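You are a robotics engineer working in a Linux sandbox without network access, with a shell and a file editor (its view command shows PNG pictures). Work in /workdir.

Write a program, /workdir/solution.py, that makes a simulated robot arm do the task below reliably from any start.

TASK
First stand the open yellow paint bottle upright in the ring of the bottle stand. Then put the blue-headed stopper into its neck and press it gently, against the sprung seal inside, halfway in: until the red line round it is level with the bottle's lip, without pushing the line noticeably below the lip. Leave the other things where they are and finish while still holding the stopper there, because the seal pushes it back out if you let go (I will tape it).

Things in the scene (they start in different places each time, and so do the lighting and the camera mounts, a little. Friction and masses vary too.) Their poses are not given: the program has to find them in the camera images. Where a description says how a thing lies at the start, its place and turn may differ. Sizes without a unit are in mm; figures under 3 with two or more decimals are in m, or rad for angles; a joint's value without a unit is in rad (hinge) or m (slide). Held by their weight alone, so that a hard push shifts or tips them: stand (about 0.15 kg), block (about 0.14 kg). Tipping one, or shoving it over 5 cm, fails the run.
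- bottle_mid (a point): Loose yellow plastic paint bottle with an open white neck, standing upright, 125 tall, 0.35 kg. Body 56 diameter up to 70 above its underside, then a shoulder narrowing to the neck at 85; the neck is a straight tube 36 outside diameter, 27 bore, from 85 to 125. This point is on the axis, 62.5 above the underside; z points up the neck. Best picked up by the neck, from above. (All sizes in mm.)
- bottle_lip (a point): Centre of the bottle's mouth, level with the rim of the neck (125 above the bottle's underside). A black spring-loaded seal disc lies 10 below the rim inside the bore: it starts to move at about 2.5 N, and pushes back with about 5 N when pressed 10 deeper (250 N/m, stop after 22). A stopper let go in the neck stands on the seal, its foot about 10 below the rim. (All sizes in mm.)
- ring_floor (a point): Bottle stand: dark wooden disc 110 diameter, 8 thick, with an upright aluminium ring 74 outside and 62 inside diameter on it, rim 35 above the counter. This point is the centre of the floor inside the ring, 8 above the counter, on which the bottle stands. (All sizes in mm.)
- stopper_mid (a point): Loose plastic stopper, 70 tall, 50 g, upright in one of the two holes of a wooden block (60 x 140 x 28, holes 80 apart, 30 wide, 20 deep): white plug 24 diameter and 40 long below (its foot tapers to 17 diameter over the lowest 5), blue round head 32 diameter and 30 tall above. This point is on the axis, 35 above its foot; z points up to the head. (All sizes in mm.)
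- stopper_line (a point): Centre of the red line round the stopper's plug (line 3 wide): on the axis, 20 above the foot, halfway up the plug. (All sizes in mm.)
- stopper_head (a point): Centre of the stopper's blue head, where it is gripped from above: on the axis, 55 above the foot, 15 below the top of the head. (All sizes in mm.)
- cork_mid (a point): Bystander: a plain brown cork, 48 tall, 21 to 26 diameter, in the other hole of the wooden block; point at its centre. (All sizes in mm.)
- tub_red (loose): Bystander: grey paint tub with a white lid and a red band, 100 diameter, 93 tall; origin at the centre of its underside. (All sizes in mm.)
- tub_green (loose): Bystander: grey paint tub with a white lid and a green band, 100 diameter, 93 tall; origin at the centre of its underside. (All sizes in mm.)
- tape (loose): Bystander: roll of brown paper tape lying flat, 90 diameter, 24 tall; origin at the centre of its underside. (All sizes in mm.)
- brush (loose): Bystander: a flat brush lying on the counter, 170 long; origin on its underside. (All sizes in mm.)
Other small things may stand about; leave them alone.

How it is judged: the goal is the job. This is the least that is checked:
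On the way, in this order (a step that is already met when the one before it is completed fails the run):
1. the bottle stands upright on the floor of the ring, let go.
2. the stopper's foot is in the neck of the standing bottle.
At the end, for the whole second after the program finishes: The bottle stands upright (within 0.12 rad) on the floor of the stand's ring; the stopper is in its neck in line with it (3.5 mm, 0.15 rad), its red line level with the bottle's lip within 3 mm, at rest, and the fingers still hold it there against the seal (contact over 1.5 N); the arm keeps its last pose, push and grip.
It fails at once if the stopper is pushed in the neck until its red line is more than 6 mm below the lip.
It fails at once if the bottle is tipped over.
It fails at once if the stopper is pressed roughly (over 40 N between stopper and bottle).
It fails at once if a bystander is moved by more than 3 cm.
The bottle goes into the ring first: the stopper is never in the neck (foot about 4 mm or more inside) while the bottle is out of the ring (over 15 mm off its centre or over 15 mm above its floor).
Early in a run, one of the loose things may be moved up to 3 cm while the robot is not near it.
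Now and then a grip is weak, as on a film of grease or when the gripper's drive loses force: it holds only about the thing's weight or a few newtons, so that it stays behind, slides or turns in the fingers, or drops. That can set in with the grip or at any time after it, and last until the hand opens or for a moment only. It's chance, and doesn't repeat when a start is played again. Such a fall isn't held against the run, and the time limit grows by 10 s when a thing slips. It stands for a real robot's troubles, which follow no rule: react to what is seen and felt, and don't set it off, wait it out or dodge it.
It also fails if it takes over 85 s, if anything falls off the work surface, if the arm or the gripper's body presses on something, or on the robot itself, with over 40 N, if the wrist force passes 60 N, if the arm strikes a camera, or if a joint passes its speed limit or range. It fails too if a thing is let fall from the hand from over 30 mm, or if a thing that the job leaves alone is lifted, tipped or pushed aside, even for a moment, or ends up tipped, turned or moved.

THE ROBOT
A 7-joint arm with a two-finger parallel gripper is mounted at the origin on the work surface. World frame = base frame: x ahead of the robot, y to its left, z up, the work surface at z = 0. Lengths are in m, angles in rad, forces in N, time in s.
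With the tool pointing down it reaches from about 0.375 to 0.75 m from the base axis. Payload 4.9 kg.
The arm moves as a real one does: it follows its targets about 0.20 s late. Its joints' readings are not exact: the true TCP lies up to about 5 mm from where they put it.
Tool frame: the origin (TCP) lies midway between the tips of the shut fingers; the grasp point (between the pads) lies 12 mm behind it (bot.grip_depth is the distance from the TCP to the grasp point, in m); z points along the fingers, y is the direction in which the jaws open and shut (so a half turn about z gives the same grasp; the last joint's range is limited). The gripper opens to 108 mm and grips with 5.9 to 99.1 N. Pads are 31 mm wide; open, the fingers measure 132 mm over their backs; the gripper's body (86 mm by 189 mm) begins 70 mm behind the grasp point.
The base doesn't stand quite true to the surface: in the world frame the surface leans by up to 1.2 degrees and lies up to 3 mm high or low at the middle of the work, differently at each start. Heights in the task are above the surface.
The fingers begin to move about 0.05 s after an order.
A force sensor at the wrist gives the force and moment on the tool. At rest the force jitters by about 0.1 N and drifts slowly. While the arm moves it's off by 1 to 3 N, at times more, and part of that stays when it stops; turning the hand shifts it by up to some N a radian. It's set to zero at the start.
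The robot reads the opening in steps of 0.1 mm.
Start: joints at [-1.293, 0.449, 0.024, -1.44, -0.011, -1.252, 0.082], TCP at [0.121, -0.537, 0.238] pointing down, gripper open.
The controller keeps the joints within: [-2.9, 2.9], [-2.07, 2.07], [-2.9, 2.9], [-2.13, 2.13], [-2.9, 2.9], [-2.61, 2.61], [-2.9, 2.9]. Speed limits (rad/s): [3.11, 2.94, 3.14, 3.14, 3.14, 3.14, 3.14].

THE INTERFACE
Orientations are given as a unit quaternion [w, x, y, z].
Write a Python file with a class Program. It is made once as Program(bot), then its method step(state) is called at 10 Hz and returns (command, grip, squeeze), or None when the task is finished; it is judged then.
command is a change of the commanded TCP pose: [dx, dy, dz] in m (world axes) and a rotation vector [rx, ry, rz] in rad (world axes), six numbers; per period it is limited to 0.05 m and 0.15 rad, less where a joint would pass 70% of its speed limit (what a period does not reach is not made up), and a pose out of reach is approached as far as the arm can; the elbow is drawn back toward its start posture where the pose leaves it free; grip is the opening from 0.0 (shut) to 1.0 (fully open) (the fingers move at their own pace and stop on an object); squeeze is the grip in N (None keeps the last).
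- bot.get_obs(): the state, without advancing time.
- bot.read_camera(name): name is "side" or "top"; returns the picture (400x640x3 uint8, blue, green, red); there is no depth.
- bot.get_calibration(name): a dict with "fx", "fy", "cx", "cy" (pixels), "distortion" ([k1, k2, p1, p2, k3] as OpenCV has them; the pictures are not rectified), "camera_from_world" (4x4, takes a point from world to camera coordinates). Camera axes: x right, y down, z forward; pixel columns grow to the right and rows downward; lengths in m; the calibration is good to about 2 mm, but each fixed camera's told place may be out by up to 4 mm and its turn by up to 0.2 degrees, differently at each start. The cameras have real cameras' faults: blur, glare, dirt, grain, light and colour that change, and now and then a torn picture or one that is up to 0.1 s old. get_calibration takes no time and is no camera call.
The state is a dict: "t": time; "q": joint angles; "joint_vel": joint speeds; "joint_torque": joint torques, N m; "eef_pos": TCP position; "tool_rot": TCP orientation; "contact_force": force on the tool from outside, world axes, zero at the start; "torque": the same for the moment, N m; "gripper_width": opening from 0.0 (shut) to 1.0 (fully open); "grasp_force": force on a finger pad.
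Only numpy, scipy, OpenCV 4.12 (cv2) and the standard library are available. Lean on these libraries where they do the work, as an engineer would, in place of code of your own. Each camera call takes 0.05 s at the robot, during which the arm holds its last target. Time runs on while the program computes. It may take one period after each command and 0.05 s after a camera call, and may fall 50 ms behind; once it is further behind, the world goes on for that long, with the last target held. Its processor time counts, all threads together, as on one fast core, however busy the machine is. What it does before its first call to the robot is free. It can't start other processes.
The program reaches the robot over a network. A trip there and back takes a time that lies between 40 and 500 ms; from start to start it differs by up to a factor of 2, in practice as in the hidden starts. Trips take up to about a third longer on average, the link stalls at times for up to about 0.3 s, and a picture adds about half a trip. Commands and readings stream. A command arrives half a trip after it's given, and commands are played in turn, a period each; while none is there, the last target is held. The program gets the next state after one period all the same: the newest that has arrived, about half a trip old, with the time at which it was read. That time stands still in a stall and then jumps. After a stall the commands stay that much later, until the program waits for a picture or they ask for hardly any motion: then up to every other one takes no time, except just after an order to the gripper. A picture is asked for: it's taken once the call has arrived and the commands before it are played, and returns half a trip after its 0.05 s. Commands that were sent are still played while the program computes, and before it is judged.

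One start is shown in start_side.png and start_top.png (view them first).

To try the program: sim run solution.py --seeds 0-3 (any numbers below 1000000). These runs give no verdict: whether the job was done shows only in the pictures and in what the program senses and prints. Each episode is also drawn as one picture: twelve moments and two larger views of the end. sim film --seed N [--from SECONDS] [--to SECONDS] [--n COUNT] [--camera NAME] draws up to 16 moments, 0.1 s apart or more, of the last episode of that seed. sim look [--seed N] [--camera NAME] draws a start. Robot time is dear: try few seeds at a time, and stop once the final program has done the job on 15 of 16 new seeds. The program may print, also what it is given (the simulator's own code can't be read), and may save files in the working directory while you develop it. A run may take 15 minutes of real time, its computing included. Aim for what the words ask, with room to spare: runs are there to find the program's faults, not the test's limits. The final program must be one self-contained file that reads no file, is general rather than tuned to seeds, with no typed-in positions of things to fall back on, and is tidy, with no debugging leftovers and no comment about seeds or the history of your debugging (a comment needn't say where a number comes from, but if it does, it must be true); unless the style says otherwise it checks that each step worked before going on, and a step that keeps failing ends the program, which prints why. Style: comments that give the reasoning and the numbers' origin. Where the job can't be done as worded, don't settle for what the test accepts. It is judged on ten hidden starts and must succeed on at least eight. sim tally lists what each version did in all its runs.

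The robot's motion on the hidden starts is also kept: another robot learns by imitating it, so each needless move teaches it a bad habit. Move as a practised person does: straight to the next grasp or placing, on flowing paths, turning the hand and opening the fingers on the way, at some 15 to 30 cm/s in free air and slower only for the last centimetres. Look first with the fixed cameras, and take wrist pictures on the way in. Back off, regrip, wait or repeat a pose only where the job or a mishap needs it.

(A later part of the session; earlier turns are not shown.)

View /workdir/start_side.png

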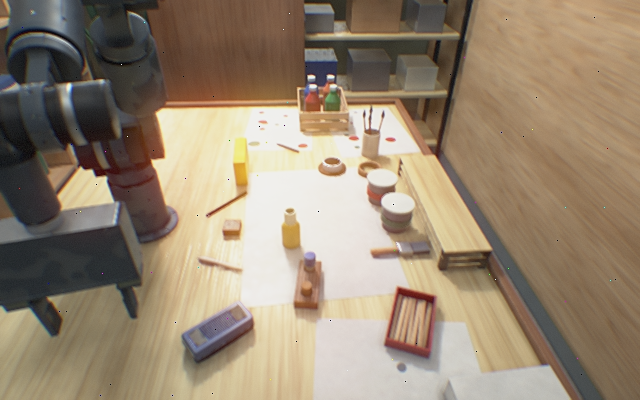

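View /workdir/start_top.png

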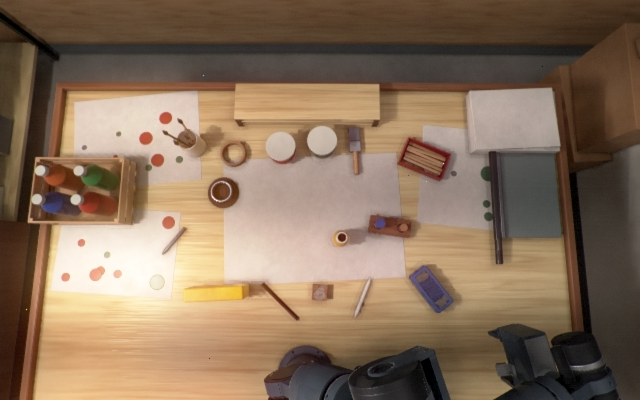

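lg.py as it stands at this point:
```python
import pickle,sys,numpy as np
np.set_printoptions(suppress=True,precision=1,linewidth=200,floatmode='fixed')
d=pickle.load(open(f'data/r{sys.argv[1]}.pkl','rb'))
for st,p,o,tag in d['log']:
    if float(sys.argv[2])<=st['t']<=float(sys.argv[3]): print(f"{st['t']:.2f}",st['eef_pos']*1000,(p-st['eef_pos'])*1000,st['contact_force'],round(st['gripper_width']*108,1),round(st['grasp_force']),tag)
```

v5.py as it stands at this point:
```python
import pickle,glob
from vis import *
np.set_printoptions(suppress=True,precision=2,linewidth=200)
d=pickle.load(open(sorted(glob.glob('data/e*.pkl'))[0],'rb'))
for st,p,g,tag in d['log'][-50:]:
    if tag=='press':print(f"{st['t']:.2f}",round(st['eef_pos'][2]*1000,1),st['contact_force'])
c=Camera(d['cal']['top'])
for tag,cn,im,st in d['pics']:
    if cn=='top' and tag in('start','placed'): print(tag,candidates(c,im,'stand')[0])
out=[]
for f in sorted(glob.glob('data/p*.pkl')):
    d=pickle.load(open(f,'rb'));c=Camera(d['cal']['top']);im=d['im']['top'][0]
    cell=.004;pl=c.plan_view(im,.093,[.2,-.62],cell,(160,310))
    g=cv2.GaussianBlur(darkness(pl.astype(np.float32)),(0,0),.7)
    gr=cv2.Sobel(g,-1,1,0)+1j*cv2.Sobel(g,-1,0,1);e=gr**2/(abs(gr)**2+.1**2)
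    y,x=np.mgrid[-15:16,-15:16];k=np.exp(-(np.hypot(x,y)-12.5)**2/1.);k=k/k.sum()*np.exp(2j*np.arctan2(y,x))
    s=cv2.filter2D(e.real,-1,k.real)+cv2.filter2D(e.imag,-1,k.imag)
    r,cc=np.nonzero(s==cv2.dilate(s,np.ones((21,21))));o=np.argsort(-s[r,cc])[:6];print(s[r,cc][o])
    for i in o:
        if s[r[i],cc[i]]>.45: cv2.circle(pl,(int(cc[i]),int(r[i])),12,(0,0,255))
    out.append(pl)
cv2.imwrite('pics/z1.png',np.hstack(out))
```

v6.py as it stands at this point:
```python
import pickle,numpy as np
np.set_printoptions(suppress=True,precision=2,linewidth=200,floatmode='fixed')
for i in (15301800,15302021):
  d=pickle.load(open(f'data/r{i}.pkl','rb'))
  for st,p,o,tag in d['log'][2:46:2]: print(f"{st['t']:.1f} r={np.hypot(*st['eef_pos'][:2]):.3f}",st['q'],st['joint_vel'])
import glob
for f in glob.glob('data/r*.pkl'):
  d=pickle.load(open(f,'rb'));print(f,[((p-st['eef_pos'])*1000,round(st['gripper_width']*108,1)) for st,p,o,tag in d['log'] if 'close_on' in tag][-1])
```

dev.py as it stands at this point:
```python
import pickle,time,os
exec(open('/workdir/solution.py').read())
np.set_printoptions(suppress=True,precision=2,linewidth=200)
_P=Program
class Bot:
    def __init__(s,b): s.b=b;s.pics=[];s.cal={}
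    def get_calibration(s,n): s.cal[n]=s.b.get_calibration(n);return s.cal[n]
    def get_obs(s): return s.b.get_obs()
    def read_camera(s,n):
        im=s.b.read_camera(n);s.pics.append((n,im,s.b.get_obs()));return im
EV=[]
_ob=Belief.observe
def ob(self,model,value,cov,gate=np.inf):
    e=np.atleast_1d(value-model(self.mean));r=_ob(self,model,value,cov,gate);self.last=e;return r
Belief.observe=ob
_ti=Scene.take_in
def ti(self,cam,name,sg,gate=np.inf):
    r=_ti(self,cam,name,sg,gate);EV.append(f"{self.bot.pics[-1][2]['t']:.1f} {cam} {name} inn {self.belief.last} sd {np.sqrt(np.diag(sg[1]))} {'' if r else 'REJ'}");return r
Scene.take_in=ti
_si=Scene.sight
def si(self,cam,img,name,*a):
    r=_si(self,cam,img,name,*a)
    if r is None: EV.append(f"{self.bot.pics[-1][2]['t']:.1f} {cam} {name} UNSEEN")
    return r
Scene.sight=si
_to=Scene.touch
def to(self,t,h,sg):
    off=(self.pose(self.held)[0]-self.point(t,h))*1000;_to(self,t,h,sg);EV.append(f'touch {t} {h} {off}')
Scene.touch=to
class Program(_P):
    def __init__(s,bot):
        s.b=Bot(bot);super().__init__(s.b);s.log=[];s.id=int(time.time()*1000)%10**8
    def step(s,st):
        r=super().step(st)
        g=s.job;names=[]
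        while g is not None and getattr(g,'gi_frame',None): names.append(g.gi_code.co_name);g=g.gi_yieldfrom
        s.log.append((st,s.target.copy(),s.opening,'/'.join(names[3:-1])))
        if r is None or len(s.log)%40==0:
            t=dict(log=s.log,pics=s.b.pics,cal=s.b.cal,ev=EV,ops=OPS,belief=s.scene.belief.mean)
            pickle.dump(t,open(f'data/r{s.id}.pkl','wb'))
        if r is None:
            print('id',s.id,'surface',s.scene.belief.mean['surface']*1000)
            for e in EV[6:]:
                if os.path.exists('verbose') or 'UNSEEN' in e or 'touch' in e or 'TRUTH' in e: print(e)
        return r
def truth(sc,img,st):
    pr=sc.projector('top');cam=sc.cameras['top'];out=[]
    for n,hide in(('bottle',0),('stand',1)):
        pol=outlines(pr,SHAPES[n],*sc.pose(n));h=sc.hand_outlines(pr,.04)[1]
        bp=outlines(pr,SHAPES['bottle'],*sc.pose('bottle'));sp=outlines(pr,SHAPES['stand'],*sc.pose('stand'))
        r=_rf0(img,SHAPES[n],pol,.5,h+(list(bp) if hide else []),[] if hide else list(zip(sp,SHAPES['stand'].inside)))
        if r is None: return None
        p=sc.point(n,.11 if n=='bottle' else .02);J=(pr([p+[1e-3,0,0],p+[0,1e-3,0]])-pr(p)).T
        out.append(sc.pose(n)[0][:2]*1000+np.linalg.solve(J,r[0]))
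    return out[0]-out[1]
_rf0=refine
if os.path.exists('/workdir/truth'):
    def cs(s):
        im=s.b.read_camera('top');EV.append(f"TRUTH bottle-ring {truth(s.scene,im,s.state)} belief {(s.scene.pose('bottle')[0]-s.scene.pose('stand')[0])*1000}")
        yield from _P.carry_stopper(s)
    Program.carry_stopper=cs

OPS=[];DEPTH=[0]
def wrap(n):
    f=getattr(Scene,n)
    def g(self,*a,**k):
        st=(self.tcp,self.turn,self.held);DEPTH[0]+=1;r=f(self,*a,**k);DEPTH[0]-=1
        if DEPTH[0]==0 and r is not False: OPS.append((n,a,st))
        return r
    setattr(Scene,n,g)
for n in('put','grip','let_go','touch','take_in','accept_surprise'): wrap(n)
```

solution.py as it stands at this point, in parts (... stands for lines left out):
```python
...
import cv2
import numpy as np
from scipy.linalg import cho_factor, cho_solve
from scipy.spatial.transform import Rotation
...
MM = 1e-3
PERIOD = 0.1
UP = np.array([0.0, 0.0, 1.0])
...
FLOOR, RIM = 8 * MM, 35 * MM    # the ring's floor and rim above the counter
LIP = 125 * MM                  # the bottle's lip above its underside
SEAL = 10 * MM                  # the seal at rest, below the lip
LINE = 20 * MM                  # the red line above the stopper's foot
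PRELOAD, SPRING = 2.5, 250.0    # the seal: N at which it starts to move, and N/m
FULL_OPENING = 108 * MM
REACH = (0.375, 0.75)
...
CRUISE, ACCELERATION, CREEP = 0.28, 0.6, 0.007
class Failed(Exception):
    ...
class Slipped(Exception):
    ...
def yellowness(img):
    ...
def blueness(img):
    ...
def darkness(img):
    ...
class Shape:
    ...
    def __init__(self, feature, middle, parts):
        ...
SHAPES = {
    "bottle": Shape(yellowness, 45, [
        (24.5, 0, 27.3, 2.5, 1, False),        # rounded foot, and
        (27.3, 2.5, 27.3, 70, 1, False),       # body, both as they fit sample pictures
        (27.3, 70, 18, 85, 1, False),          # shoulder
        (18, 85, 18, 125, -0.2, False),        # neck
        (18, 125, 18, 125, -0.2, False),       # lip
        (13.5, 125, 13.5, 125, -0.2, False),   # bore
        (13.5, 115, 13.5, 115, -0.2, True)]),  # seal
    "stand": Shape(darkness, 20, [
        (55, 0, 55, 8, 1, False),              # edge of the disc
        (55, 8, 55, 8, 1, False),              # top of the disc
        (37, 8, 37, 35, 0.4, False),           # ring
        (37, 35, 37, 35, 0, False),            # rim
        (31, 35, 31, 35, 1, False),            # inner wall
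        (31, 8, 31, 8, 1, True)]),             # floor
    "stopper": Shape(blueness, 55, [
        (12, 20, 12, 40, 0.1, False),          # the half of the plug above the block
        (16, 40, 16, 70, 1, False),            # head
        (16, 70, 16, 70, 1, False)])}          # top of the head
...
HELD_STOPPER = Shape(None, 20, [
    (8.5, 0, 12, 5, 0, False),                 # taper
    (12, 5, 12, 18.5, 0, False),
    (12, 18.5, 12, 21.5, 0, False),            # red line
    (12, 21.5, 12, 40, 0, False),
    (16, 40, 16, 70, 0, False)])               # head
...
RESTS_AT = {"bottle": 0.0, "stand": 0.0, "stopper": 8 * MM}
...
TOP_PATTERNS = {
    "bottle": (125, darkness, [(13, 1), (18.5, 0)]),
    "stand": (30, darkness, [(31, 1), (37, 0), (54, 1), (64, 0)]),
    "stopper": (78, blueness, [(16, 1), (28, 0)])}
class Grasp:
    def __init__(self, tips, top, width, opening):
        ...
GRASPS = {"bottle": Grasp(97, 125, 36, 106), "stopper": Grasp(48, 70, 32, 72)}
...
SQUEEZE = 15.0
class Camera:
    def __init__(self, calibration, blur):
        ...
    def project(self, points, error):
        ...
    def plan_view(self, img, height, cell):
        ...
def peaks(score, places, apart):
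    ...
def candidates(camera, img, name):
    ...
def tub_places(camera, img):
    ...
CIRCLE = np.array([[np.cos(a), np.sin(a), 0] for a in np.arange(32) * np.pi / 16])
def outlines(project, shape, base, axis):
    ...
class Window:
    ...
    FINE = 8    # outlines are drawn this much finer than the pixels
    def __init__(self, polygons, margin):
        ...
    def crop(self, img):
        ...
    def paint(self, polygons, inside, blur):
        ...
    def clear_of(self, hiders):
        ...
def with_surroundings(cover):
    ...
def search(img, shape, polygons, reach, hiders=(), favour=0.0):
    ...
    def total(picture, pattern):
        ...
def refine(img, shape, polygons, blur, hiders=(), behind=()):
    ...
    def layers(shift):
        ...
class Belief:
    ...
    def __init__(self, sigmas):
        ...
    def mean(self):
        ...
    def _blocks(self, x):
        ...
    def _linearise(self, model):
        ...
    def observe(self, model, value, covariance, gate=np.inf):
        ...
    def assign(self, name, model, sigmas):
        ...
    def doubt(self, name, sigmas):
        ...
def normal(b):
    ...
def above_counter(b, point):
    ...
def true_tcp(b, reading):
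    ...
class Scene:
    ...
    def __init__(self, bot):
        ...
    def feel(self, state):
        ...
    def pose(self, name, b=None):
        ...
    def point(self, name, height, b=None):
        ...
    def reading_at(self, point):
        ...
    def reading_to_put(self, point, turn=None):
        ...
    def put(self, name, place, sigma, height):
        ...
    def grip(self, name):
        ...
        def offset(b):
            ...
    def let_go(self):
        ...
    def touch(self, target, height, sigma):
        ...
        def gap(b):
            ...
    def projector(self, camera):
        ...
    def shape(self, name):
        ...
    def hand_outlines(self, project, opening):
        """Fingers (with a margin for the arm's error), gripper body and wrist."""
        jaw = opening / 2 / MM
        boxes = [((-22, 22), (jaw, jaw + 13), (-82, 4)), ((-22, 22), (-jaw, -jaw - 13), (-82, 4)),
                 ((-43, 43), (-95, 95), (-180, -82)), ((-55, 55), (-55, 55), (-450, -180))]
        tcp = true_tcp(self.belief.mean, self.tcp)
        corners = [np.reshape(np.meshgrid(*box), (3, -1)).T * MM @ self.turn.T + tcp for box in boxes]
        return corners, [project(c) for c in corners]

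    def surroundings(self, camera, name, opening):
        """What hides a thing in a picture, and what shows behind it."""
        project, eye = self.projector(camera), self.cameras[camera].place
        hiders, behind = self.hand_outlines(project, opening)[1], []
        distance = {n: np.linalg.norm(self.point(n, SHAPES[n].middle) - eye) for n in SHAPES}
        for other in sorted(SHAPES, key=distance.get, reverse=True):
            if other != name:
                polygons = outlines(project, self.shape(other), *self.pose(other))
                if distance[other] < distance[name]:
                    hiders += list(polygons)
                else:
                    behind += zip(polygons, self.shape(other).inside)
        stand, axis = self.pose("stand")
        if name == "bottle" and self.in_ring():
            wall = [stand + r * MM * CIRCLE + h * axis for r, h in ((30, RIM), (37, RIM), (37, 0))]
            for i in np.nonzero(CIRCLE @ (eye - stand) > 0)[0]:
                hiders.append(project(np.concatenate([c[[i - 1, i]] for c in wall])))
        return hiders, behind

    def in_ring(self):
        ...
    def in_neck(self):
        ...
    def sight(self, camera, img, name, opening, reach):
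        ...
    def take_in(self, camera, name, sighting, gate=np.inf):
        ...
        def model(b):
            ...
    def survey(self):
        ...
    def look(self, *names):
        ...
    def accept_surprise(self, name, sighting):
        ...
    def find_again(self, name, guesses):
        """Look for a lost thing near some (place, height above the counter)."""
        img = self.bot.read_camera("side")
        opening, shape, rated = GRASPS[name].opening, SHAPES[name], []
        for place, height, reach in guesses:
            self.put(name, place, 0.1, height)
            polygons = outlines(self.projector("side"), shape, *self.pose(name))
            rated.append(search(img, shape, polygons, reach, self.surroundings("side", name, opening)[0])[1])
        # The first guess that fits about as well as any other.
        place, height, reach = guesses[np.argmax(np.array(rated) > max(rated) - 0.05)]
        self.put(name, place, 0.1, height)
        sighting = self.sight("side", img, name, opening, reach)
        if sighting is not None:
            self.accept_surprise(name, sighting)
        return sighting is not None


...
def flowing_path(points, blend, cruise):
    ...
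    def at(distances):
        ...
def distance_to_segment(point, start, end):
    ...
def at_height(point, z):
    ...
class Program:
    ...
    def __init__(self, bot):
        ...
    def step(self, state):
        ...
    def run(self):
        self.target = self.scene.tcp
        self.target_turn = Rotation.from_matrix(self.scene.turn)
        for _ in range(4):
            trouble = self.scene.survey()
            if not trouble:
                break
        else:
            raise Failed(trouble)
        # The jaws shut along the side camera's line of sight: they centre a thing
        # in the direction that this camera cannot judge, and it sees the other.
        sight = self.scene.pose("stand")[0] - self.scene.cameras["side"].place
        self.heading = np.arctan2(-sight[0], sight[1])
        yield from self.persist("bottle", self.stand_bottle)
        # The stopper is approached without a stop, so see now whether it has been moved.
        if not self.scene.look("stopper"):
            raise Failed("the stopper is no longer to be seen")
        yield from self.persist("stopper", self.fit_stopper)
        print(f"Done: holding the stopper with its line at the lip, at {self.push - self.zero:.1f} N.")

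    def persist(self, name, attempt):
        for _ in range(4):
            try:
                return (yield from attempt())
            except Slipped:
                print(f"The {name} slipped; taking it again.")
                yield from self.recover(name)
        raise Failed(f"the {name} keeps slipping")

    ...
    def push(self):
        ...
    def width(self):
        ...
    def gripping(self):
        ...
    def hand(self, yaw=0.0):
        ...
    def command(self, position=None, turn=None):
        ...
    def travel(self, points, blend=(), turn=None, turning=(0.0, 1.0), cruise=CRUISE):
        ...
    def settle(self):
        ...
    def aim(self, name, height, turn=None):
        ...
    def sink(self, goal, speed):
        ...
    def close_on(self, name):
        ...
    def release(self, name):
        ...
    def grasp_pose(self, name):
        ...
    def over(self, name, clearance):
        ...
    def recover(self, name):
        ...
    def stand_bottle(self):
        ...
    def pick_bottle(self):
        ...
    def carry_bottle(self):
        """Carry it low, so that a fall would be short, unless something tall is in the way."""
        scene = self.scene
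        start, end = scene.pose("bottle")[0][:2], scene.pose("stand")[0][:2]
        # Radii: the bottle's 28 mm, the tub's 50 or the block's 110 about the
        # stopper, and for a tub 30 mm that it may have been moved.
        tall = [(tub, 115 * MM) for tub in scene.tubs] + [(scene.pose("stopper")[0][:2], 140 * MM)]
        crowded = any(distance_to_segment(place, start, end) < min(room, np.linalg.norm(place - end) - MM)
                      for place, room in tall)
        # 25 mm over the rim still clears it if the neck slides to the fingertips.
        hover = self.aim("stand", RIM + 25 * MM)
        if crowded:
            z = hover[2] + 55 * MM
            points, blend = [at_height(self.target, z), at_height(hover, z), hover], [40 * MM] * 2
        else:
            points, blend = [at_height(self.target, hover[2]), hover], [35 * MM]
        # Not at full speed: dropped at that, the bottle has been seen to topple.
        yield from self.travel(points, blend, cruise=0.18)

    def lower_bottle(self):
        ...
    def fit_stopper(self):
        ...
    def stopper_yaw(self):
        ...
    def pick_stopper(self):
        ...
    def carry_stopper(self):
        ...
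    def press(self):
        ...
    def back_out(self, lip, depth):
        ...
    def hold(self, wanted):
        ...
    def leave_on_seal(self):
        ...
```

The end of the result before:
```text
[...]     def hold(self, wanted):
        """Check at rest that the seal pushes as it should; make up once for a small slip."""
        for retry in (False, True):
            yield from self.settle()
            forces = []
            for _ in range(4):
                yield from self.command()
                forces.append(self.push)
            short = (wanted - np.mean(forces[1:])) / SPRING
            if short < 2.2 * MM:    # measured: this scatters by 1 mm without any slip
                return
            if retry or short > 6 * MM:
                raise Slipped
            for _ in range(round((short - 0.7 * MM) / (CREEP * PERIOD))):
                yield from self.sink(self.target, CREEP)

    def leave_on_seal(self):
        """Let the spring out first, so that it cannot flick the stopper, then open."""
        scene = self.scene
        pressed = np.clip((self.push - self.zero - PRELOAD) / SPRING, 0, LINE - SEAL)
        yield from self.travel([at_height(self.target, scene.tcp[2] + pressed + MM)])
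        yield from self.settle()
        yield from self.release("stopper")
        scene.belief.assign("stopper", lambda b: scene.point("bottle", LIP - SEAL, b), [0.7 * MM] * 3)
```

```bash
cd /workdir; python3 -c "
import pickle;print('\n'.join(pickle.load(open('data/r16537437.pkl','rb'))['ev']))"; python3 lg.py 16537437 5 12.8 | cut -c1-110 | awk 'NR<25||NR>52'; sim film --seed 21 --from 11.6 --to 13.1 --n 16 --camera side; python3 - <<'E'
import cv2,numpy as np,glob,os
im=cv2.imread(max(glob.glob('pics/part_*_21.png'),key=os.path.getmtime));t=[]
for k in range(16):
    x,y=k%4*300+137,k//4*225+108
    t.append(cv2.resize(im[y-32:y+32,x-24:x+24],None,fx=4,fy=4,interpolation=cv2.INTER_CUBIC))
cv2.imwrite('pics/z1.png',np.vstack([np.hstack(t[:8]),np.hstack(t[8:])]))
E
```

View /workdir/pics/z1.png

```text
0.3 top bottle inn [-0.    0.18] sd [0.1 0.1] 
0.3 top stand inn [ 0.21 -0.2 ] sd [0.1 0.1] 
0.3 top stopper inn [ 0.02 -0.28] sd [0.13 0.13] 
0.3 side bottle inn [-1.93  1.42] sd [0.12 0.14] 
0.3 side stand inn [ 0.39 -0.19] sd [0.12 0.12] 
0.3 side stopper inn [0.4  1.07] sd [0.18 0.31] 
4.5 side bottle inn [-0.15  0.11] sd [0.16 0.32] 
6.0 side bottle inn [-0.17 -0.08] sd [0.17 0.38] 
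6.0 side stand inn [ 7.19 -0.38] sd [0.12 0.13] REJ
6.2 side stand inn [ 7.13 -0.33] sd [0.12 0.13] REJ
6.2 side stand inn [ 7.12 -0.33] sd [0.12 0.13] 
6.2 side stand inn [-0.  0.] sd [0.12 0.13] 
8.2 side bottle inn [ 0.04 -1.06] sd [0.13 0.18] 
8.2 side bottle inn [ 0. -0.] sd [0.13 0.18] 
9.1 side bottle inn [-0.03 -0.06] sd [0.16 0.32] 
10.8 side bottle inn [-0.23 -0.15] sd [0.17 0.39] 
10.8 side stand inn [ 0.08 -0.22] sd [0.12 0.12] 
14.2 side bottle UNSEEN
5.01 [513.8 172.1 113.6] [ -0.5   0.5 -16.7] [-0.2  0.0  0.8] 106.0 0 pick_bottle/close_on
5.11 [513.1 172.1 105.1] [ 0.2  0.4 -8.2] [0.5 0.6 0.1] 106.0 0 pick_bottle/close_on
5.20 [512.9 172.2 100.1] [ 0.4  0.4 -3.2] [ 0.1  0.1 -0.6] 102.4 0 pick_bottle/close_on
5.31 [512.8 172.2  97.8] [ 0.5  0.3 -0.9] [ 0.2  0.3 -0.3] 89.5 0 pick_bottle/close_on
5.41 [512.7 172.2  97.2] [ 0.7  0.4 -0.3] [-0.2  0.3  0.1] 76.3 0 pick_bottle/close_on
5.50 [513.1 172.3  97.3] [ 0.2  0.3 -0.4] [-0.1  0.4  0.1] 64.2 0 pick_bottle/close_on
5.61 [513.2 172.3  97.2] [ 0.1  0.2 -0.4] [0.1 0.4 0.1] 49.8 0 pick_bottle/close_on
5.71 [513.4 172.0  97.2] [-0.1  0.5 -0.3] [0.2 0.4 0.2] 36.7 10 pick_bottle/close_on
5.81 [513.3 172.3  97.1] [-0.0  0.3  2.5] [ 0.1 -0.5  0.8] 36.2 15 carry_bottle/travel
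6.33 [513.5 172.5  97.0] [-0.1  0.0 10.8] [-0.2  0.0  0.1] 34.7 15 carry_bottle/travel
6.43 [513.2 172.4  97.1] [ 0.1  0.1 24.3] [-0.2  0.1 -1.6] 34.7 15 carry_bottle/travel
6.53 [512.8 172.2  98.5] [-0.0 -1.9 39.8] [ 0.4  0.1 -2.0] 34.7 15 carry_bottle/travel
6.63 [512.6 172.2 104.2] [-1.8 -9.9 46.3] [-0.0  1.0 -2.7] 34.7 15 carry_bottle/travel
6.73 [513.0 172.2 115.1] [ -5.5 -23.9  41.7] [-0.2  0.7 -2.0] 34.6 15 carry_bottle/travel
6.83 [513.0 171.2 127.8] [ -9.5 -39.6  29.8] [-0.0  2.1 -0.6] 31.3 0 carry_bottle/travel
6.93 [512.1 166.1 142.3] [ -8.6 -34.5  18.1] [0.5 1.6 0.1] 5.7 0 travel
7.03 [510.3 155.6 151.8] [ -6.5 -22.8  17.0] [1.2 1.4 0.0] 0.7 0 travel
7.13 [507.0 141.7 156.3] [-1.9 -3.1 20.4] [-0.2 -0.4 -0.7] 5.8 0 travel
7.23 [504.8 133.9 159.5] [ 2.4 14.8 20.3] [ 0.5 -0.2  0.0] 18.1 0 travel
7.33 [503.6 132.7 164.4] [ 6.3 28.6 15.5] [ 0.3 -1.0 -0.7] 31.1 0 travel
7.39 [504.2 134.2 168.5] [ 7.5 35.4 11.4] [ 0.7 -1.1 -0.0] 38.9 0 travel
7.53 [506.6 143.0 176.7] [ 5.7 29.4  3.2] [ 0.3 -0.6  0.7] 56.6 0 travel
7.63 [508.8 153.5 179.6] [ 3.5 18.9  0.3] [-0.0  0.4  0.3] 70.9 0 settle
7.73 [509.9 162.1 179.7] [ 2.4 10.3  0.2] [ 0.3  0.5 -0.2] 84.3 0 settle
11.37 [513.6 178.7 115.2] [ -5.8 -25.9  41.8] [ 0.9  0.5 -4.4] 35.3 15 carry_bottle/travel
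11.47 [513.4 177.8 128.8] [ -9.6 -41.9  28.7] [-0.5  1.8 -4.2] 35.3 15 carry_bottle/travel
11.57 [512.5 172.6 142.0] [-12.8 -53.8  15.5] [ 0.1  1.7 -2.9] 35.3 15 carry_bottle/travel
11.67 [510.9 161.8 151.6] [-15.2 -60.0   5.9] [ 0.6  1.2 -3.4] 35.3 15 carry_bottle/travel
11.77 [507.2 146.5 155.8] [-15.4 -61.6   1.7] [ 0.3  0.3 -2.8] 35.3 15 carry_bottle/travel
11.86 [502.9 131.1 156.9] [-15.2 -63.2   0.6] [ 0.1 -0.1 -3.4] 35.3 15 carry_bottle/travel
11.97 [498.9 112.8 157.6] [-15.1 -62.0  -0.1] [-0.3  0.4  1.0] 38.6 0 carry_bottle/travel
12.07 [495.0  96.0 158.1] [-15.3 -62.1  -0.5] [-0.1  1.0  0.9] 40.1 0 carry_bottle/travel
12.17 [491.0  79.0 158.1] [-15.2 -62.1  -0.6] [-0.4  0.4 -0.2] 40.3 0 carry_bottle/travel
12.27 [486.9  62.1 158.2] [-15.2 -62.2  -0.6] [-0.7  0.3  0.0] 35.8 0 carry_bottle/travel
12.37 [482.9  45.1 158.2] [-11.1 -45.2   2.1] [-0.1 -0.1 -0.1] 23.8 0 travel
12.47 [478.9  28.1 158.2] [ -6.9 -27.2  10.1] [-0.2  0.2 -0.0] 10.8 0 travel
12.57 [474.9  11.9 158.4] [-1.5 -4.7 18.6] [ 0.3 -0.7 -0.1] 10.8 0 travel
12.66 [473.1   3.4 159.7] [ 3.2 16.3 20.2] [-0.4 -1.1 -0.3] 21.7 0 travel
12.77 [471.7   1.6 164.1] [ 8.8 36.3 15.9] [ 0.1  0.6 -0.0] 35.9 0 travel
picture: /workdir/pics/part_7_21.png
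```

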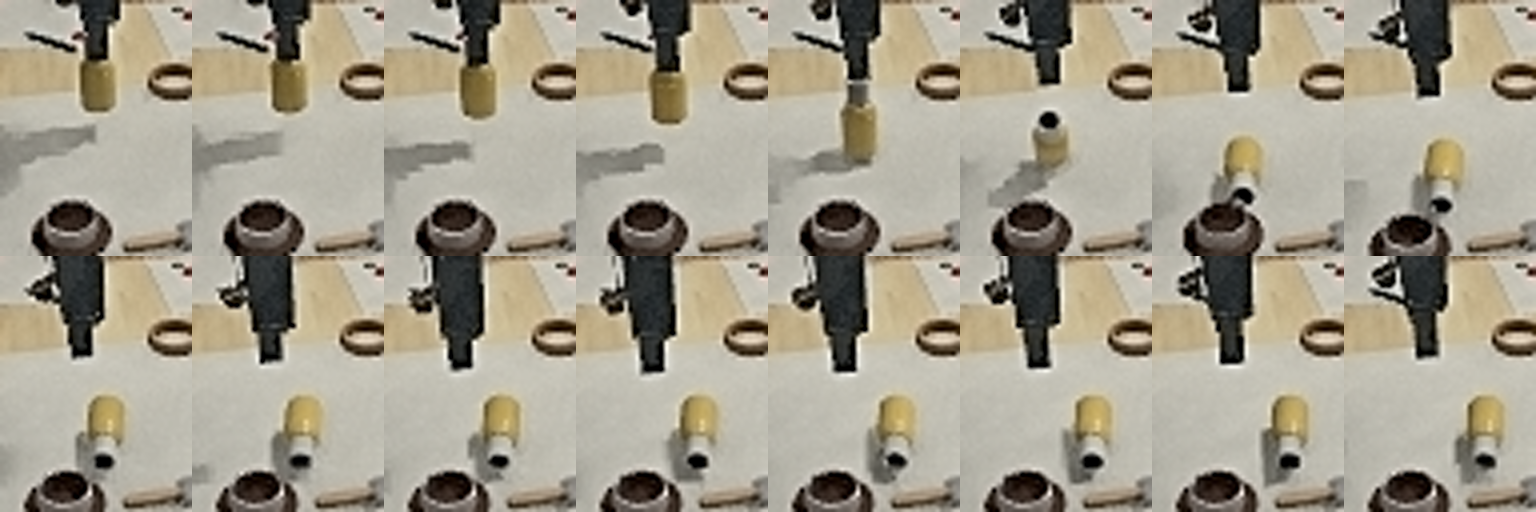

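```bash
cd /workdir; python3 - <<'E'
exec(open('ed.py').read())
rep("""        # Not at full speed: dropped at that, the bottle has been seen to topple.
        yield from self.travel(points, blend, cruise=0.18)""","""        # Unhurried: it is open, and the faster it goes the likelier a fall topples it.
        yield from self.travel(points, blend, cruise=0.2)""")
rep("""            points, blend = [at_height(self.target, hover[2]), hover], [35 * MM]""","""            # Straight up by the 28 mm of neck in the fingers, lest one that stays behind be dragged.
            points, blend = [at_height(self.target, hover[2]), hover], [30 * MM]""")
rep('''"""Look for a lost thing near some (place, height above the counter)."""''','''"""Look for a lost thing; a guess is (place, height above the counter, reach in pixels)."""''')
rep('''        return corners, [project(c) for c in corners]''','''        return [project(c) for c in corners]''')
rep("self.hand_outlines(project, opening)[1], []","self.hand_outlines(project, opening), []")
save()
E
sed -n '/^class Scene/,/^# ----* motion/p' solution.py; cat > t9.py <<'E'
exec(open('solution.py').read())
import glob,pickle
R={n:[] for n in SHAPES}
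for f in glob.glob('data/p*.pkl')+glob.glob('data/r*.pkl')+glob.glob('old/r*.pkl'):
    d=pickle.load(open(f,'rb'));I={c:d['im'][c][0] for c in d['cal']} if 'im' in d else {c:i for c,i,_ in d['pics'][:2]}
    if len(I)<2: continue
    C={c:Camera(d['cal'][c],.5) for c in d['cal']}
    for n,sh in SHAPES.items():
        r=sorted([float(s+search(I['side'],sh,outlines(lambda p:C['side'].project(p,np.zeros(6)),sh,np.append(p,RESTS_AT[n]),UP),6)[1]) for s,p in candidates(C['top'],I['top'],n)[:4]])[::-1]
        R[n].append(r[:2])
for n in R: a=np.array(R[n]);print(n,len(a),'best min',np.sort(a[:,0])[:4].round(2),'second max',np.sort(a[:,1])[-4:].round(2),'margin',np.sort(a[:,0]-a[:,1])[:4].round(2))
E
python3 t9.py
```

```text
class Scene:
    """Where the things are, from pictures and from touch."""

    def __init__(self, bot):
        self.bot = bot
        # The blurs, in pixels, are those that fitted sample pictures best.
        self.cameras = {name: Camera(bot.get_calibration(name), blur)
                        for name, blur in (("top", 0.5), ("side", 0.75))}
        # Sigmas are a little over half the bounds that the task gives.
        mount = [2.5 * MM] * 3 + [0.002] * 3
        self.belief = Belief({
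            "top": mount, "side": mount,
            "surface": [2 * MM, 0.012, 0.012],
            "arm": [2.5 * MM] * 3 + [0.005] * 6 + [1.5 * MM] * 3,
            "grasp": [0.0] * 3,    # the held thing's axis from the TCP, in tool axes
            **{name: [0.0] * 3 for name in SHAPES},
            # A thing's fit in the side picture errs alike each time (pixels).
            **{name + " bias": [0.1, 0.2] for name in SHAPES}})
        self.held = None
        self.tcp = self.turn = None
        self.tubs = []

    def feel(self, state):
        self.tcp = np.array(state["eef_pos"], float)
        self.turn = Rotation.from_quat(state["tool_rot"], scalar_first=True).as_matrix()

    def pose(self, name, b=None):
        """A thing's base point and axis."""
        b = b or self.belief.mean
        axis = normal(b)
        if name != self.held:
            return b[name], axis
        jaw = self.turn[:, 1]
        axis = axis - (axis @ jaw) * jaw    # the pads square it up
        return true_tcp(b, self.tcp) + self.turn @ b["grasp"] - GRASPS[name].tips * axis, axis

    def point(self, name, height, b=None):
        base, axis = self.pose(name, b)
        return base + height * axis

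    def reading_at(self, point):
        """What the arm reads when its TCP is truly at `point`."""
        return 2 * point - true_tcp(self.belief.mean, point)

    def reading_to_put(self, point, turn=None):
        """What the arm reads, with the tool at `turn`, when the held thing's base is at `point`."""
        turn = self.turn if turn is None else turn
        base, axis = self.pose(self.held)
        return self.reading_at(point + GRASPS[self.held].tips * axis - turn @ self.belief.mean["grasp"])

    # What handling does to the things.

    def put(self, name, place, sigma, height):
        """A thing stands `height` above the counter, somewhere near `place`."""
        self.belief.assign(name, lambda b: np.append(place[:2], 0), [sigma, sigma, 0.05])
        self.belief.observe(lambda b: above_counter(b, b[name]), height, (0.3 * MM) ** 2)

    def grip(self, name):
        """The jaws centre a thing one way; the other two ways it stays where it stood."""
        def offset(b):
            return self.turn.T @ (self.point(name, GRASPS[name].tips, b) - true_tcp(b, self.tcp))
        self.belief.assign("grasp", lambda b: offset(b) * [1, 0, 1], np.array([2, 0.4, 0.5]) * MM)
        self.held = name

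    def let_go(self):
        if self.held:
            self.belief.assign(self.held, lambda b: self.pose(self.held, b)[0], [0.6 * MM] * 3)
        self.held = None

    def touch(self, target, height, sigma):
        """The held thing's base is felt to be `height` above the target's."""
        def gap(b):
            return (self.pose(self.held, b)[0] - b[target]) @ normal(b)
        if not self.belief.observe(gap, height, sigma ** 2, gate=4):
            self.belief.doubt("grasp", [0, 0, 20 * MM])    # it has slid in the fingers
            self.belief.observe(gap, height, sigma ** 2)

    # Pictures.

    def projector(self, camera):
        error = self.belief.mean[camera]
        return lambda points: self.cameras[camera].project(points, error)

    def shape(self, name):
        return HELD_STOPPER if name == self.held == "stopper" else SHAPES[name]

    def hand_outlines(self, project, opening):
        """Fingers (with a margin for the arm's error), gripper body and wrist."""
        jaw = opening / 2 / MM
        boxes = [((-22, 22), (jaw, jaw + 13), (-82, 4)), ((-22, 22), (-jaw, -jaw - 13), (-82, 4)),
                 ((-43, 43), (-95, 95), (-180, -82)), ((-55, 55), (-55, 55), (-450, -180))]
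        tcp = true_tcp(self.belief.mean, self.tcp)
        corners = [np.reshape(np.meshgrid(*box), (3, -1)).T * MM @ self.turn.T + tcp for box in boxes]
        return [project(c) for c in corners]

    def surroundings(self, camera, name, opening):
        """What hides a thing in a picture, and what shows behind it."""
        project, eye = self.projector(camera), self.cameras[camera].place
        hiders, behind = self.hand_outlines(project, opening), []
        distance = {n: np.linalg.norm(self.point(n, SHAPES[n].middle) - eye) for n in SHAPES}
        for other in sorted(SHAPES, key=distance.get, reverse=True):
            if other != name:
                polygons = outlines(project, self.shape(other), *self.pose(other))
                if distance[other] < distance[name]:
                    hiders += list(polygons)
                else:
                    behind += zip(polygons, self.shape(other).inside)
        stand, axis = self.pose("stand")
        if name == "bottle" and self.in_ring():
            wall = [stand + r * MM * CIRCLE + h * axis for r, h in ((30, RIM), (37, RIM), (37, 0))]
            for i in np.nonzero(CIRCLE @ (eye - stand) > 0)[0]:
                hiders.append(project(np.concatenate([c[[i - 1, i]] for c in wall])))
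        return hiders, behind

    def in_ring(self):
        offset = self.pose("bottle")[0] - self.pose("stand")[0]
        return np.hypot(*offset[:2]) < 10 * MM and offset[2] < RIM - 5 * MM

    def in_neck(self):
        offset = self.pose("stopper")[0] - self.point("bottle", LIP)
        return np.hypot(*offset[:2]) < 8 * MM and offset[2] < -3 * MM

    def sight(self, camera, img, name, opening, reach):
        """A thing's pixel in a picture and its covariance, or None if it is not there."""
        project, shape = self.projector(camera), self.shape(name)
        hiders, behind = self.surroundings(camera, name, opening)
        polygons = outlines(project, shape, *self.pose(name))
        shift = np.zeros(2)
        if reach and shape.feature:
            # With its top behind the fingers, a held thing's peak is a flat one.
            shift, score = search(img, shape, polygons, reach, hiders, 0.08 * (name == self.held))
            if score < 0.55:
                return None
        fit = refine(img, shape, polygons + shift, self.cameras[camera].blur, hiders, behind)
        if fit is None or np.abs(fit[0]).max() > 3.5:
            return None
        return project(self.point(name, shape.middle))[0] + shift + fit[0], fit[1]

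    def take_in(self, camera, name, sighting, gate=np.inf):
        shape = self.shape(name)
        pixel, covariance = sighting
        if name == self.held and above_counter(self.belief.mean, self.pose(name)[0]) < 10 * MM:
            covariance = covariance + np.diag([0, 0.4]) ** 2    # its shadow blurs the bottom edge

        def model(b):
            at = self.cameras[camera].project(self.point(name, shape.middle, b), b[camera])[0]
            return at + b[name + " bias"] if camera == "side" and shape is SHAPES[name] else at
        return self.belief.observe(model, pixel, covariance, gate)

    def survey(self):
        """Find everything: the top picture proposes places and the side picture confirms."""
        pictures = {name: self.bot.read_camera(name) for name in self.cameras}
        for name, shape in SHAPES.items():
            rated = []
            for score, place in candidates(self.cameras["top"], pictures["top"], name)[:4]:
                polygons = outlines(self.projector("side"), shape, np.append(place, RESTS_AT[name]), UP)
                rated.append((score + search(pictures["side"], shape, polygons, 6)[1], place))
            score, place = max(rated, key=lambda r: r[0])
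            if score < 1.25:    # measured: the things score above 1.5 of 2, clutter less
                return f"the {name} is not to be seen"
            self.put(name, place, 0.03, RESTS_AT[name])
        for camera, reach in (("top", 0), ("side", 6)):
            for name in SHAPES:
                sighting = self.sight(camera, pictures[camera], name, FULL_OPENING, reach)
                if sighting is None and camera == "side":
                    continue    # hidden behind another thing; it is looked at again later
                if sighting is None or not self.take_in(camera, name, sighting, gate=5):
                    return f"the pictures disagree about the {name}"
        self.tubs = [place for place in tub_places(self.cameras["top"], pictures["top"])
                     if np.linalg.norm(place - self.pose("stand")[0][:2]) > 0.05]
        return None

    def look(self, *names):
        """Measure things again with the side camera; says how each one was found, if at all.

        The arm stands over them, so the top camera is of no use.  15 pixels cover
        a move of 3 cm.  A surprise may be a torn picture, so it is believed only
        at the second look: then the thing has been moved, or has slid in the hand.
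        All but the first thing named may well be hidden.
        """
        seen = {}
        for second in (False, True):
            img = self.bot.read_camera("side")
            state = self.bot.get_obs()
            self.feel(state)
            surprised = False
            for name in [n for n in names if n not in seen]:
                sighting = self.sight("side", img, name, state["gripper_width"] * FULL_OPENING, 15)
                if sighting is None:
                    continue
                if self.take_in("side", name, sighting, gate=4):
                    seen[name] = "as expected"
                elif second:
                    self.accept_surprise(name, sighting)
                    seen[name] = "moved"
                else:
                    surprised = True
            if names[0] in seen and not surprised:
                break
        return seen

    def accept_surprise(self, name, sighting):
        if name == self.held:
            # Only a thing that shows lower than expected can have slid down.
            expected = self.projector("side")(self.point(name, self.shape(name).middle))[0]
            slid = sighting[0][1] > expected[1] + 1
            self.belief.doubt("grasp", [5 * MM, MM, 20 * MM if slid else MM])
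            self.take_in("side", name, sighting)
            return
        height = above_counter(self.belief.mean, self.pose(name)[0])
        for _ in range(2):    # twice, as perspective is not linear over a long way
            self.put(name, self.pose(name)[0], 0.1, height)
            self.take_in("side", name, sighting)

    def find_again(self, name, guesses):
        """Look for a lost thing; a guess is (place, height above the counter, reach in pixels)."""
        img = self.bot.read_camera("side")
        opening, shape, rated = GRASPS[name].opening, SHAPES[name], []
        for place, height, reach in guesses:
            self.put(name, place, 0.1, height)
            polygons = outlines(self.projector("side"), shape, *self.pose(name))
            rated.append(search(img, shape, polygons, reach, self.surroundings("side", name, opening)[0])[1])
        # The first guess that fits about as well as any other.
        place, height, reach = guesses[np.argmax(np.array(rated) > max(rated) - 0.05)]
        self.put(name, place, 0.1, height)
        sighting = self.sight("side", img, name, opening, reach)
        if sighting is not None:
            self.accept_surprise(name, sighting)
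        return sighting is not None


# ---------------------------------------------------------------------- motion
bottle 39 best min [1.17 1.78 1.78 1.78] second max [1.38 1.39 1.4  1.4 ] margin [0.24 0.41 0.42 0.42]
stand 39 best min [1.27 1.53 1.53 1.53] second max [0.93 0.94 0.95 0.95] margin [0.4  0.63 0.64 0.64]
stopper 39 best min [0.86 1.6  1.61 1.61] second max [1.12 1.18 1.22 1.22] margin [0.03 0.58 0.58 0.61]
```

```bash
cd /workdir; python3 - <<'E'
import glob,pickle,cv2,numpy as np
for f in glob.glob('data/r*.pkl')+glob.glob('old/r*.pkl'):
    d=pickle.load(open(f,'rb'));p=d['pics']
    if len(p)>3 and p[2][0]=='top' and p[2][2]['t']<2:
        print(f);cv2.imwrite('pics/z1.png',np.vstack([np.hstack([p[0][1],p[1][1]]),np.hstack([p[2][1],p[3][1]])]))
exec(open('ed.py').read())
rep("def survey(self):","def survey(self, least):")
rep("if score < 1.25:    # measured: the things score above 1.5 of 2, clutter less","if score < least:")
rep("""        for _ in range(4):
            trouble = self.scene.survey()""","""        # Measured: the things score above 1.5 of 2 and clutter up to 1.4.  Less is
        # first blamed on a torn picture, then on a thing being partly hidden.
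        for least in (1.45, 1.45, 1.2, 1.2):
            trouble = self.scene.survey(least)""")
save()
E
sed -i 's/h=sc.hand_outlines(pr,.04)\[1\]/h=sc.hand_outlines(pr,.04)/' dev.py; sim run solution.py --seeds 100-107
```

View /workdir/pics/z1.png

```text
data/r16093249.pkl
seed 100: ran (26.42 s, 0.24 s of it while the program computed)
  peaks (forces smoothed over 0.04 s; joint_speed as a share of its limit): {'wrist_N': 20.96, 'joint_speed': 0.22}
  printed:
    Done: holding the stopper with its line at the lip, at 4.7 N.
seed 101: ran (24.33 s, 0.35 s of it while the program computed)
  peaks (forces smoothed over 0.04 s; joint_speed as a share of its limit): {'wrist_N': 31.84, 'joint_speed': 0.17}
  printed:
    Done: holding the stopper with its line at the lip, at 5.1 N.
seed 102: ran (26.24 s, 0.36 s of it while the program computed)
  peaks (forces smoothed over 0.04 s; joint_speed as a share of its limit): {'wrist_N': 20.05, 'joint_speed': 0.17}
  printed:
    Done: holding the stopper with its line at the lip, at 5.1 N.
seed 103: ran (27.39 s, 0.38 s of it while the program computed)
  peaks (forces smoothed over 0.04 s; joint_speed as a share of its limit): {'wrist_N': 11.05, 'joint_speed': 0.22}
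  printed:
    Done: holding the stopper with its line at the lip, at 5.0 N.
seed 104: ran (25.62 s, 0.28 s of it while the program computed)
  peaks (forces smoothed over 0.04 s; joint_speed as a share of its limit): {'wrist_N': 18.85, 'joint_speed': 0.18}
  printed:
    Done: holding the stopper with its line at the lip, at 5.3 N.
seed 105: ran (25.92 s, 0.3 s of it while the program computed)
  peaks (forces smoothed over 0.04 s; joint_speed as a share of its limit): {'wrist_N': 14.02, 'joint_speed': 0.17}
  printed:
    Done: holding the stopper with its line at the lip, at 4.7 N.
seed 106: ran (23.66 s, 0.3 s of it while the program computed)
  peaks (forces smoothed over 0.04 s; joint_speed as a share of its limit): {'wrist_N': 1.82, 'joint_speed': 0.17}
  printed:
    The bottle slipped; taking it again.
    The bottle slipped; taking it again.
    The bottle slipped; taking it again.
    The bottle slipped; taking it again.
    Stopped: the bottle keeps slipping.
seed 107: ran (30.32 s, 0.25 s of it while the program computed)
  peaks (forces smoothed over 0.04 s; joint_speed as a share of its limit): {'wrist_N': 9.63, 'joint_speed': 0.19}
  printed:
    The bottle met the ring; looking again.
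    Done: holding the stopper with its line at the lip, at 4.8 N.
seed 100 drawn, picture: /workdir/pics/film_50_100.png
seed 101 drawn, picture: /workdir/pics/film_50_101.png
seed 102 drawn, picture: /workdir/pics/film_50_102.png
seed 103 drawn, picture: /workdir/pics/film_50_103.png
seed 104 drawn, picture: /workdir/pics/film_50_104.png
seed 105 drawn, picture: /workdir/pics/film_50_105.png
seed 106 drawn, picture: /workdir/pics/film_50_106.png
seed 107 drawn, picture: /workdir/pics/film_50_107.png
8 run
```

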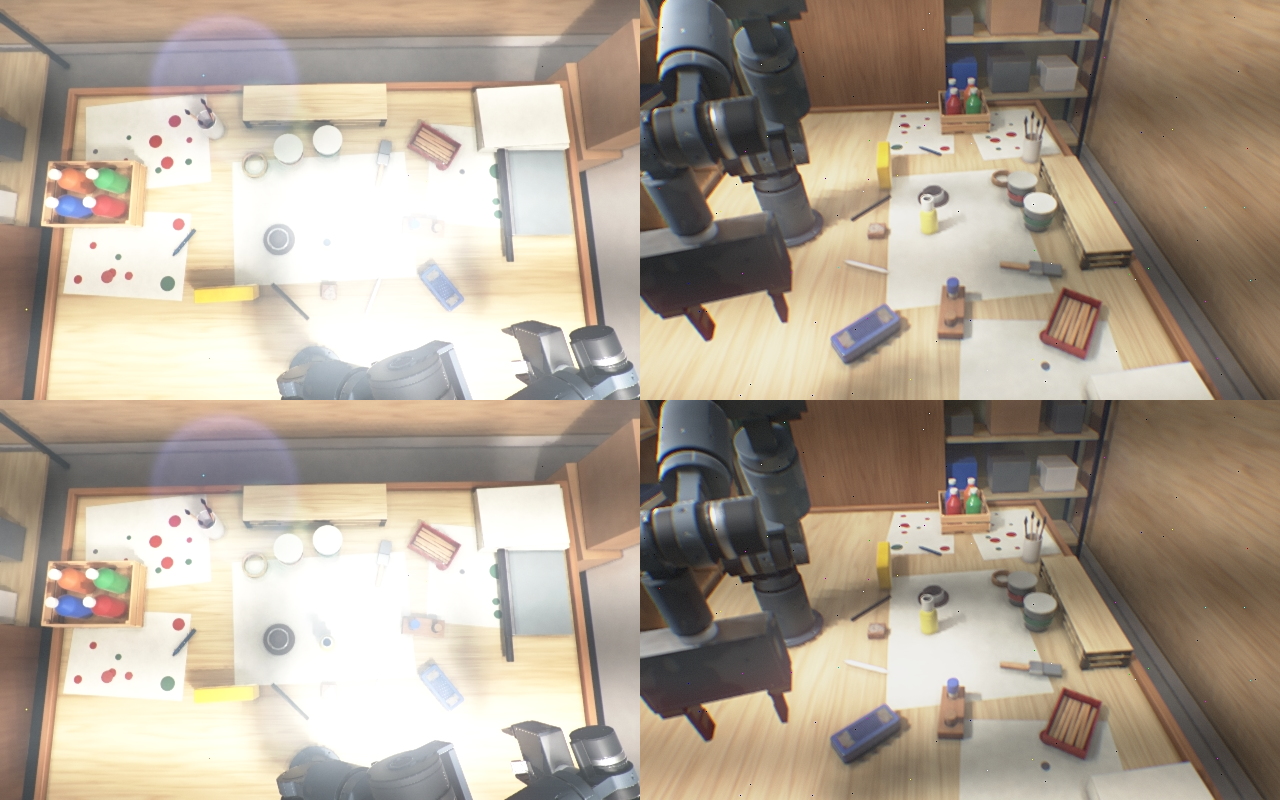

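```bash
cd /workdir; touch verbose; sim run dev.py --seeds 106 | head -50; python3 replay.py b $(ls -t data/r*.pkl | head -1 | tr -dc 0-9) | head -8
```

View /workdir/pics/film_50_106.png

View /workdir/pics/z1.png

```text
seed 106: ran (23.92 s, 0.43 s of it while the program computed)
  peaks (forces smoothed over 0.04 s; joint_speed as a share of its limit): {'wrist_N': 1.21, 'joint_speed': 0.17}
  printed:
    The bottle slipped; taking it again.
    The bottle slipped; taking it again.
    The bottle slipped; taking it again.
    The bottle slipped; taking it again.
    Stopped: the bottle keeps slipping.
    id 16731565 surface [-0.69 14.66  9.31]
    5.4 side bottle inn [-15.11  11.04] sd [0.19 0.17] REJ
    5.6 side bottle inn [-15.05  11.15] sd [0.18 0.17] REJ
    5.6 side bottle inn [-15.03  11.14] sd [0.18 0.17] 
    5.6 side bottle inn [ 0.76 -0.56] sd [0.18 0.17] 
    9.0 side bottle inn [ 9.16 -0.23] sd [0.15 0.15] 
    9.0 side bottle inn [ 0.01 -0.  ] sd [0.15 0.15] 
    10.0 side bottle inn [ 3.06 -0.09] sd [0.17 0.21] REJ
    10.2 side bottle inn [14.76 -1.35] sd [0.14 0.15] REJ
    10.2 side bottle inn [14.76 -1.35] sd [0.14 0.15] 
    10.2 side bottle inn [ 0.11 -0.01] sd [0.14 0.15] 
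    13.4 side bottle inn [6.01 2.5 ] sd [0.2  0.16] 
    13.4 side bottle inn [-0.05 -0.03] sd [0.2  0.16] 
    14.4 side bottle inn [-15.12  -1.26] sd [0.2 0.2] REJ
    14.6 side bottle inn [-14.55  -1.4 ] sd [0.23 0.21] REJ
    14.6 side bottle inn [-14.54  -1.41] sd [0.23 0.21] 
    14.6 side bottle inn [-0.07 -0.01] sd [0.23 0.21] 
    17.9 side bottle inn [-3.26 -0.04] sd [0.15 0.15] 
    17.9 side bottle inn [ 0. -0.] sd [0.15 0.15] 
    18.7 side bottle inn [15.7  -1.49] sd [0.17 0.15] REJ
    18.9 side bottle inn [15.82 -1.54] sd [0.16 0.15] REJ
    18.9 side bottle inn [15.82 -1.54] sd [0.16 0.15] 
    18.9 side bottle inn [ 0.13 -0.02] sd [0.16 0.15] 
    22.5 side bottle inn [3.47 3.44] sd [0.15 0.15] 
    22.5 side bottle inn [-0.03 -0.05] sd [0.15 0.15] 
seed 106 drawn, picture: /workdir/pics/film_51_106.png
1 run
The bottle slipped; taking it again.
The bottle slipped; taking it again.
The bottle slipped; taking it again.
The bottle slipped; taking it again.
Stopped: the bottle keeps slipping.
0.3 top bottle inn [ 0.09 -0.01] sd [0.1 0.1] 
0.3 top stand inn [ 0.16 -0.46] sd [0.1 0.1] 
0.3 top stopper inn [-0.62 -0.05] sd [0.13 0.13]
```

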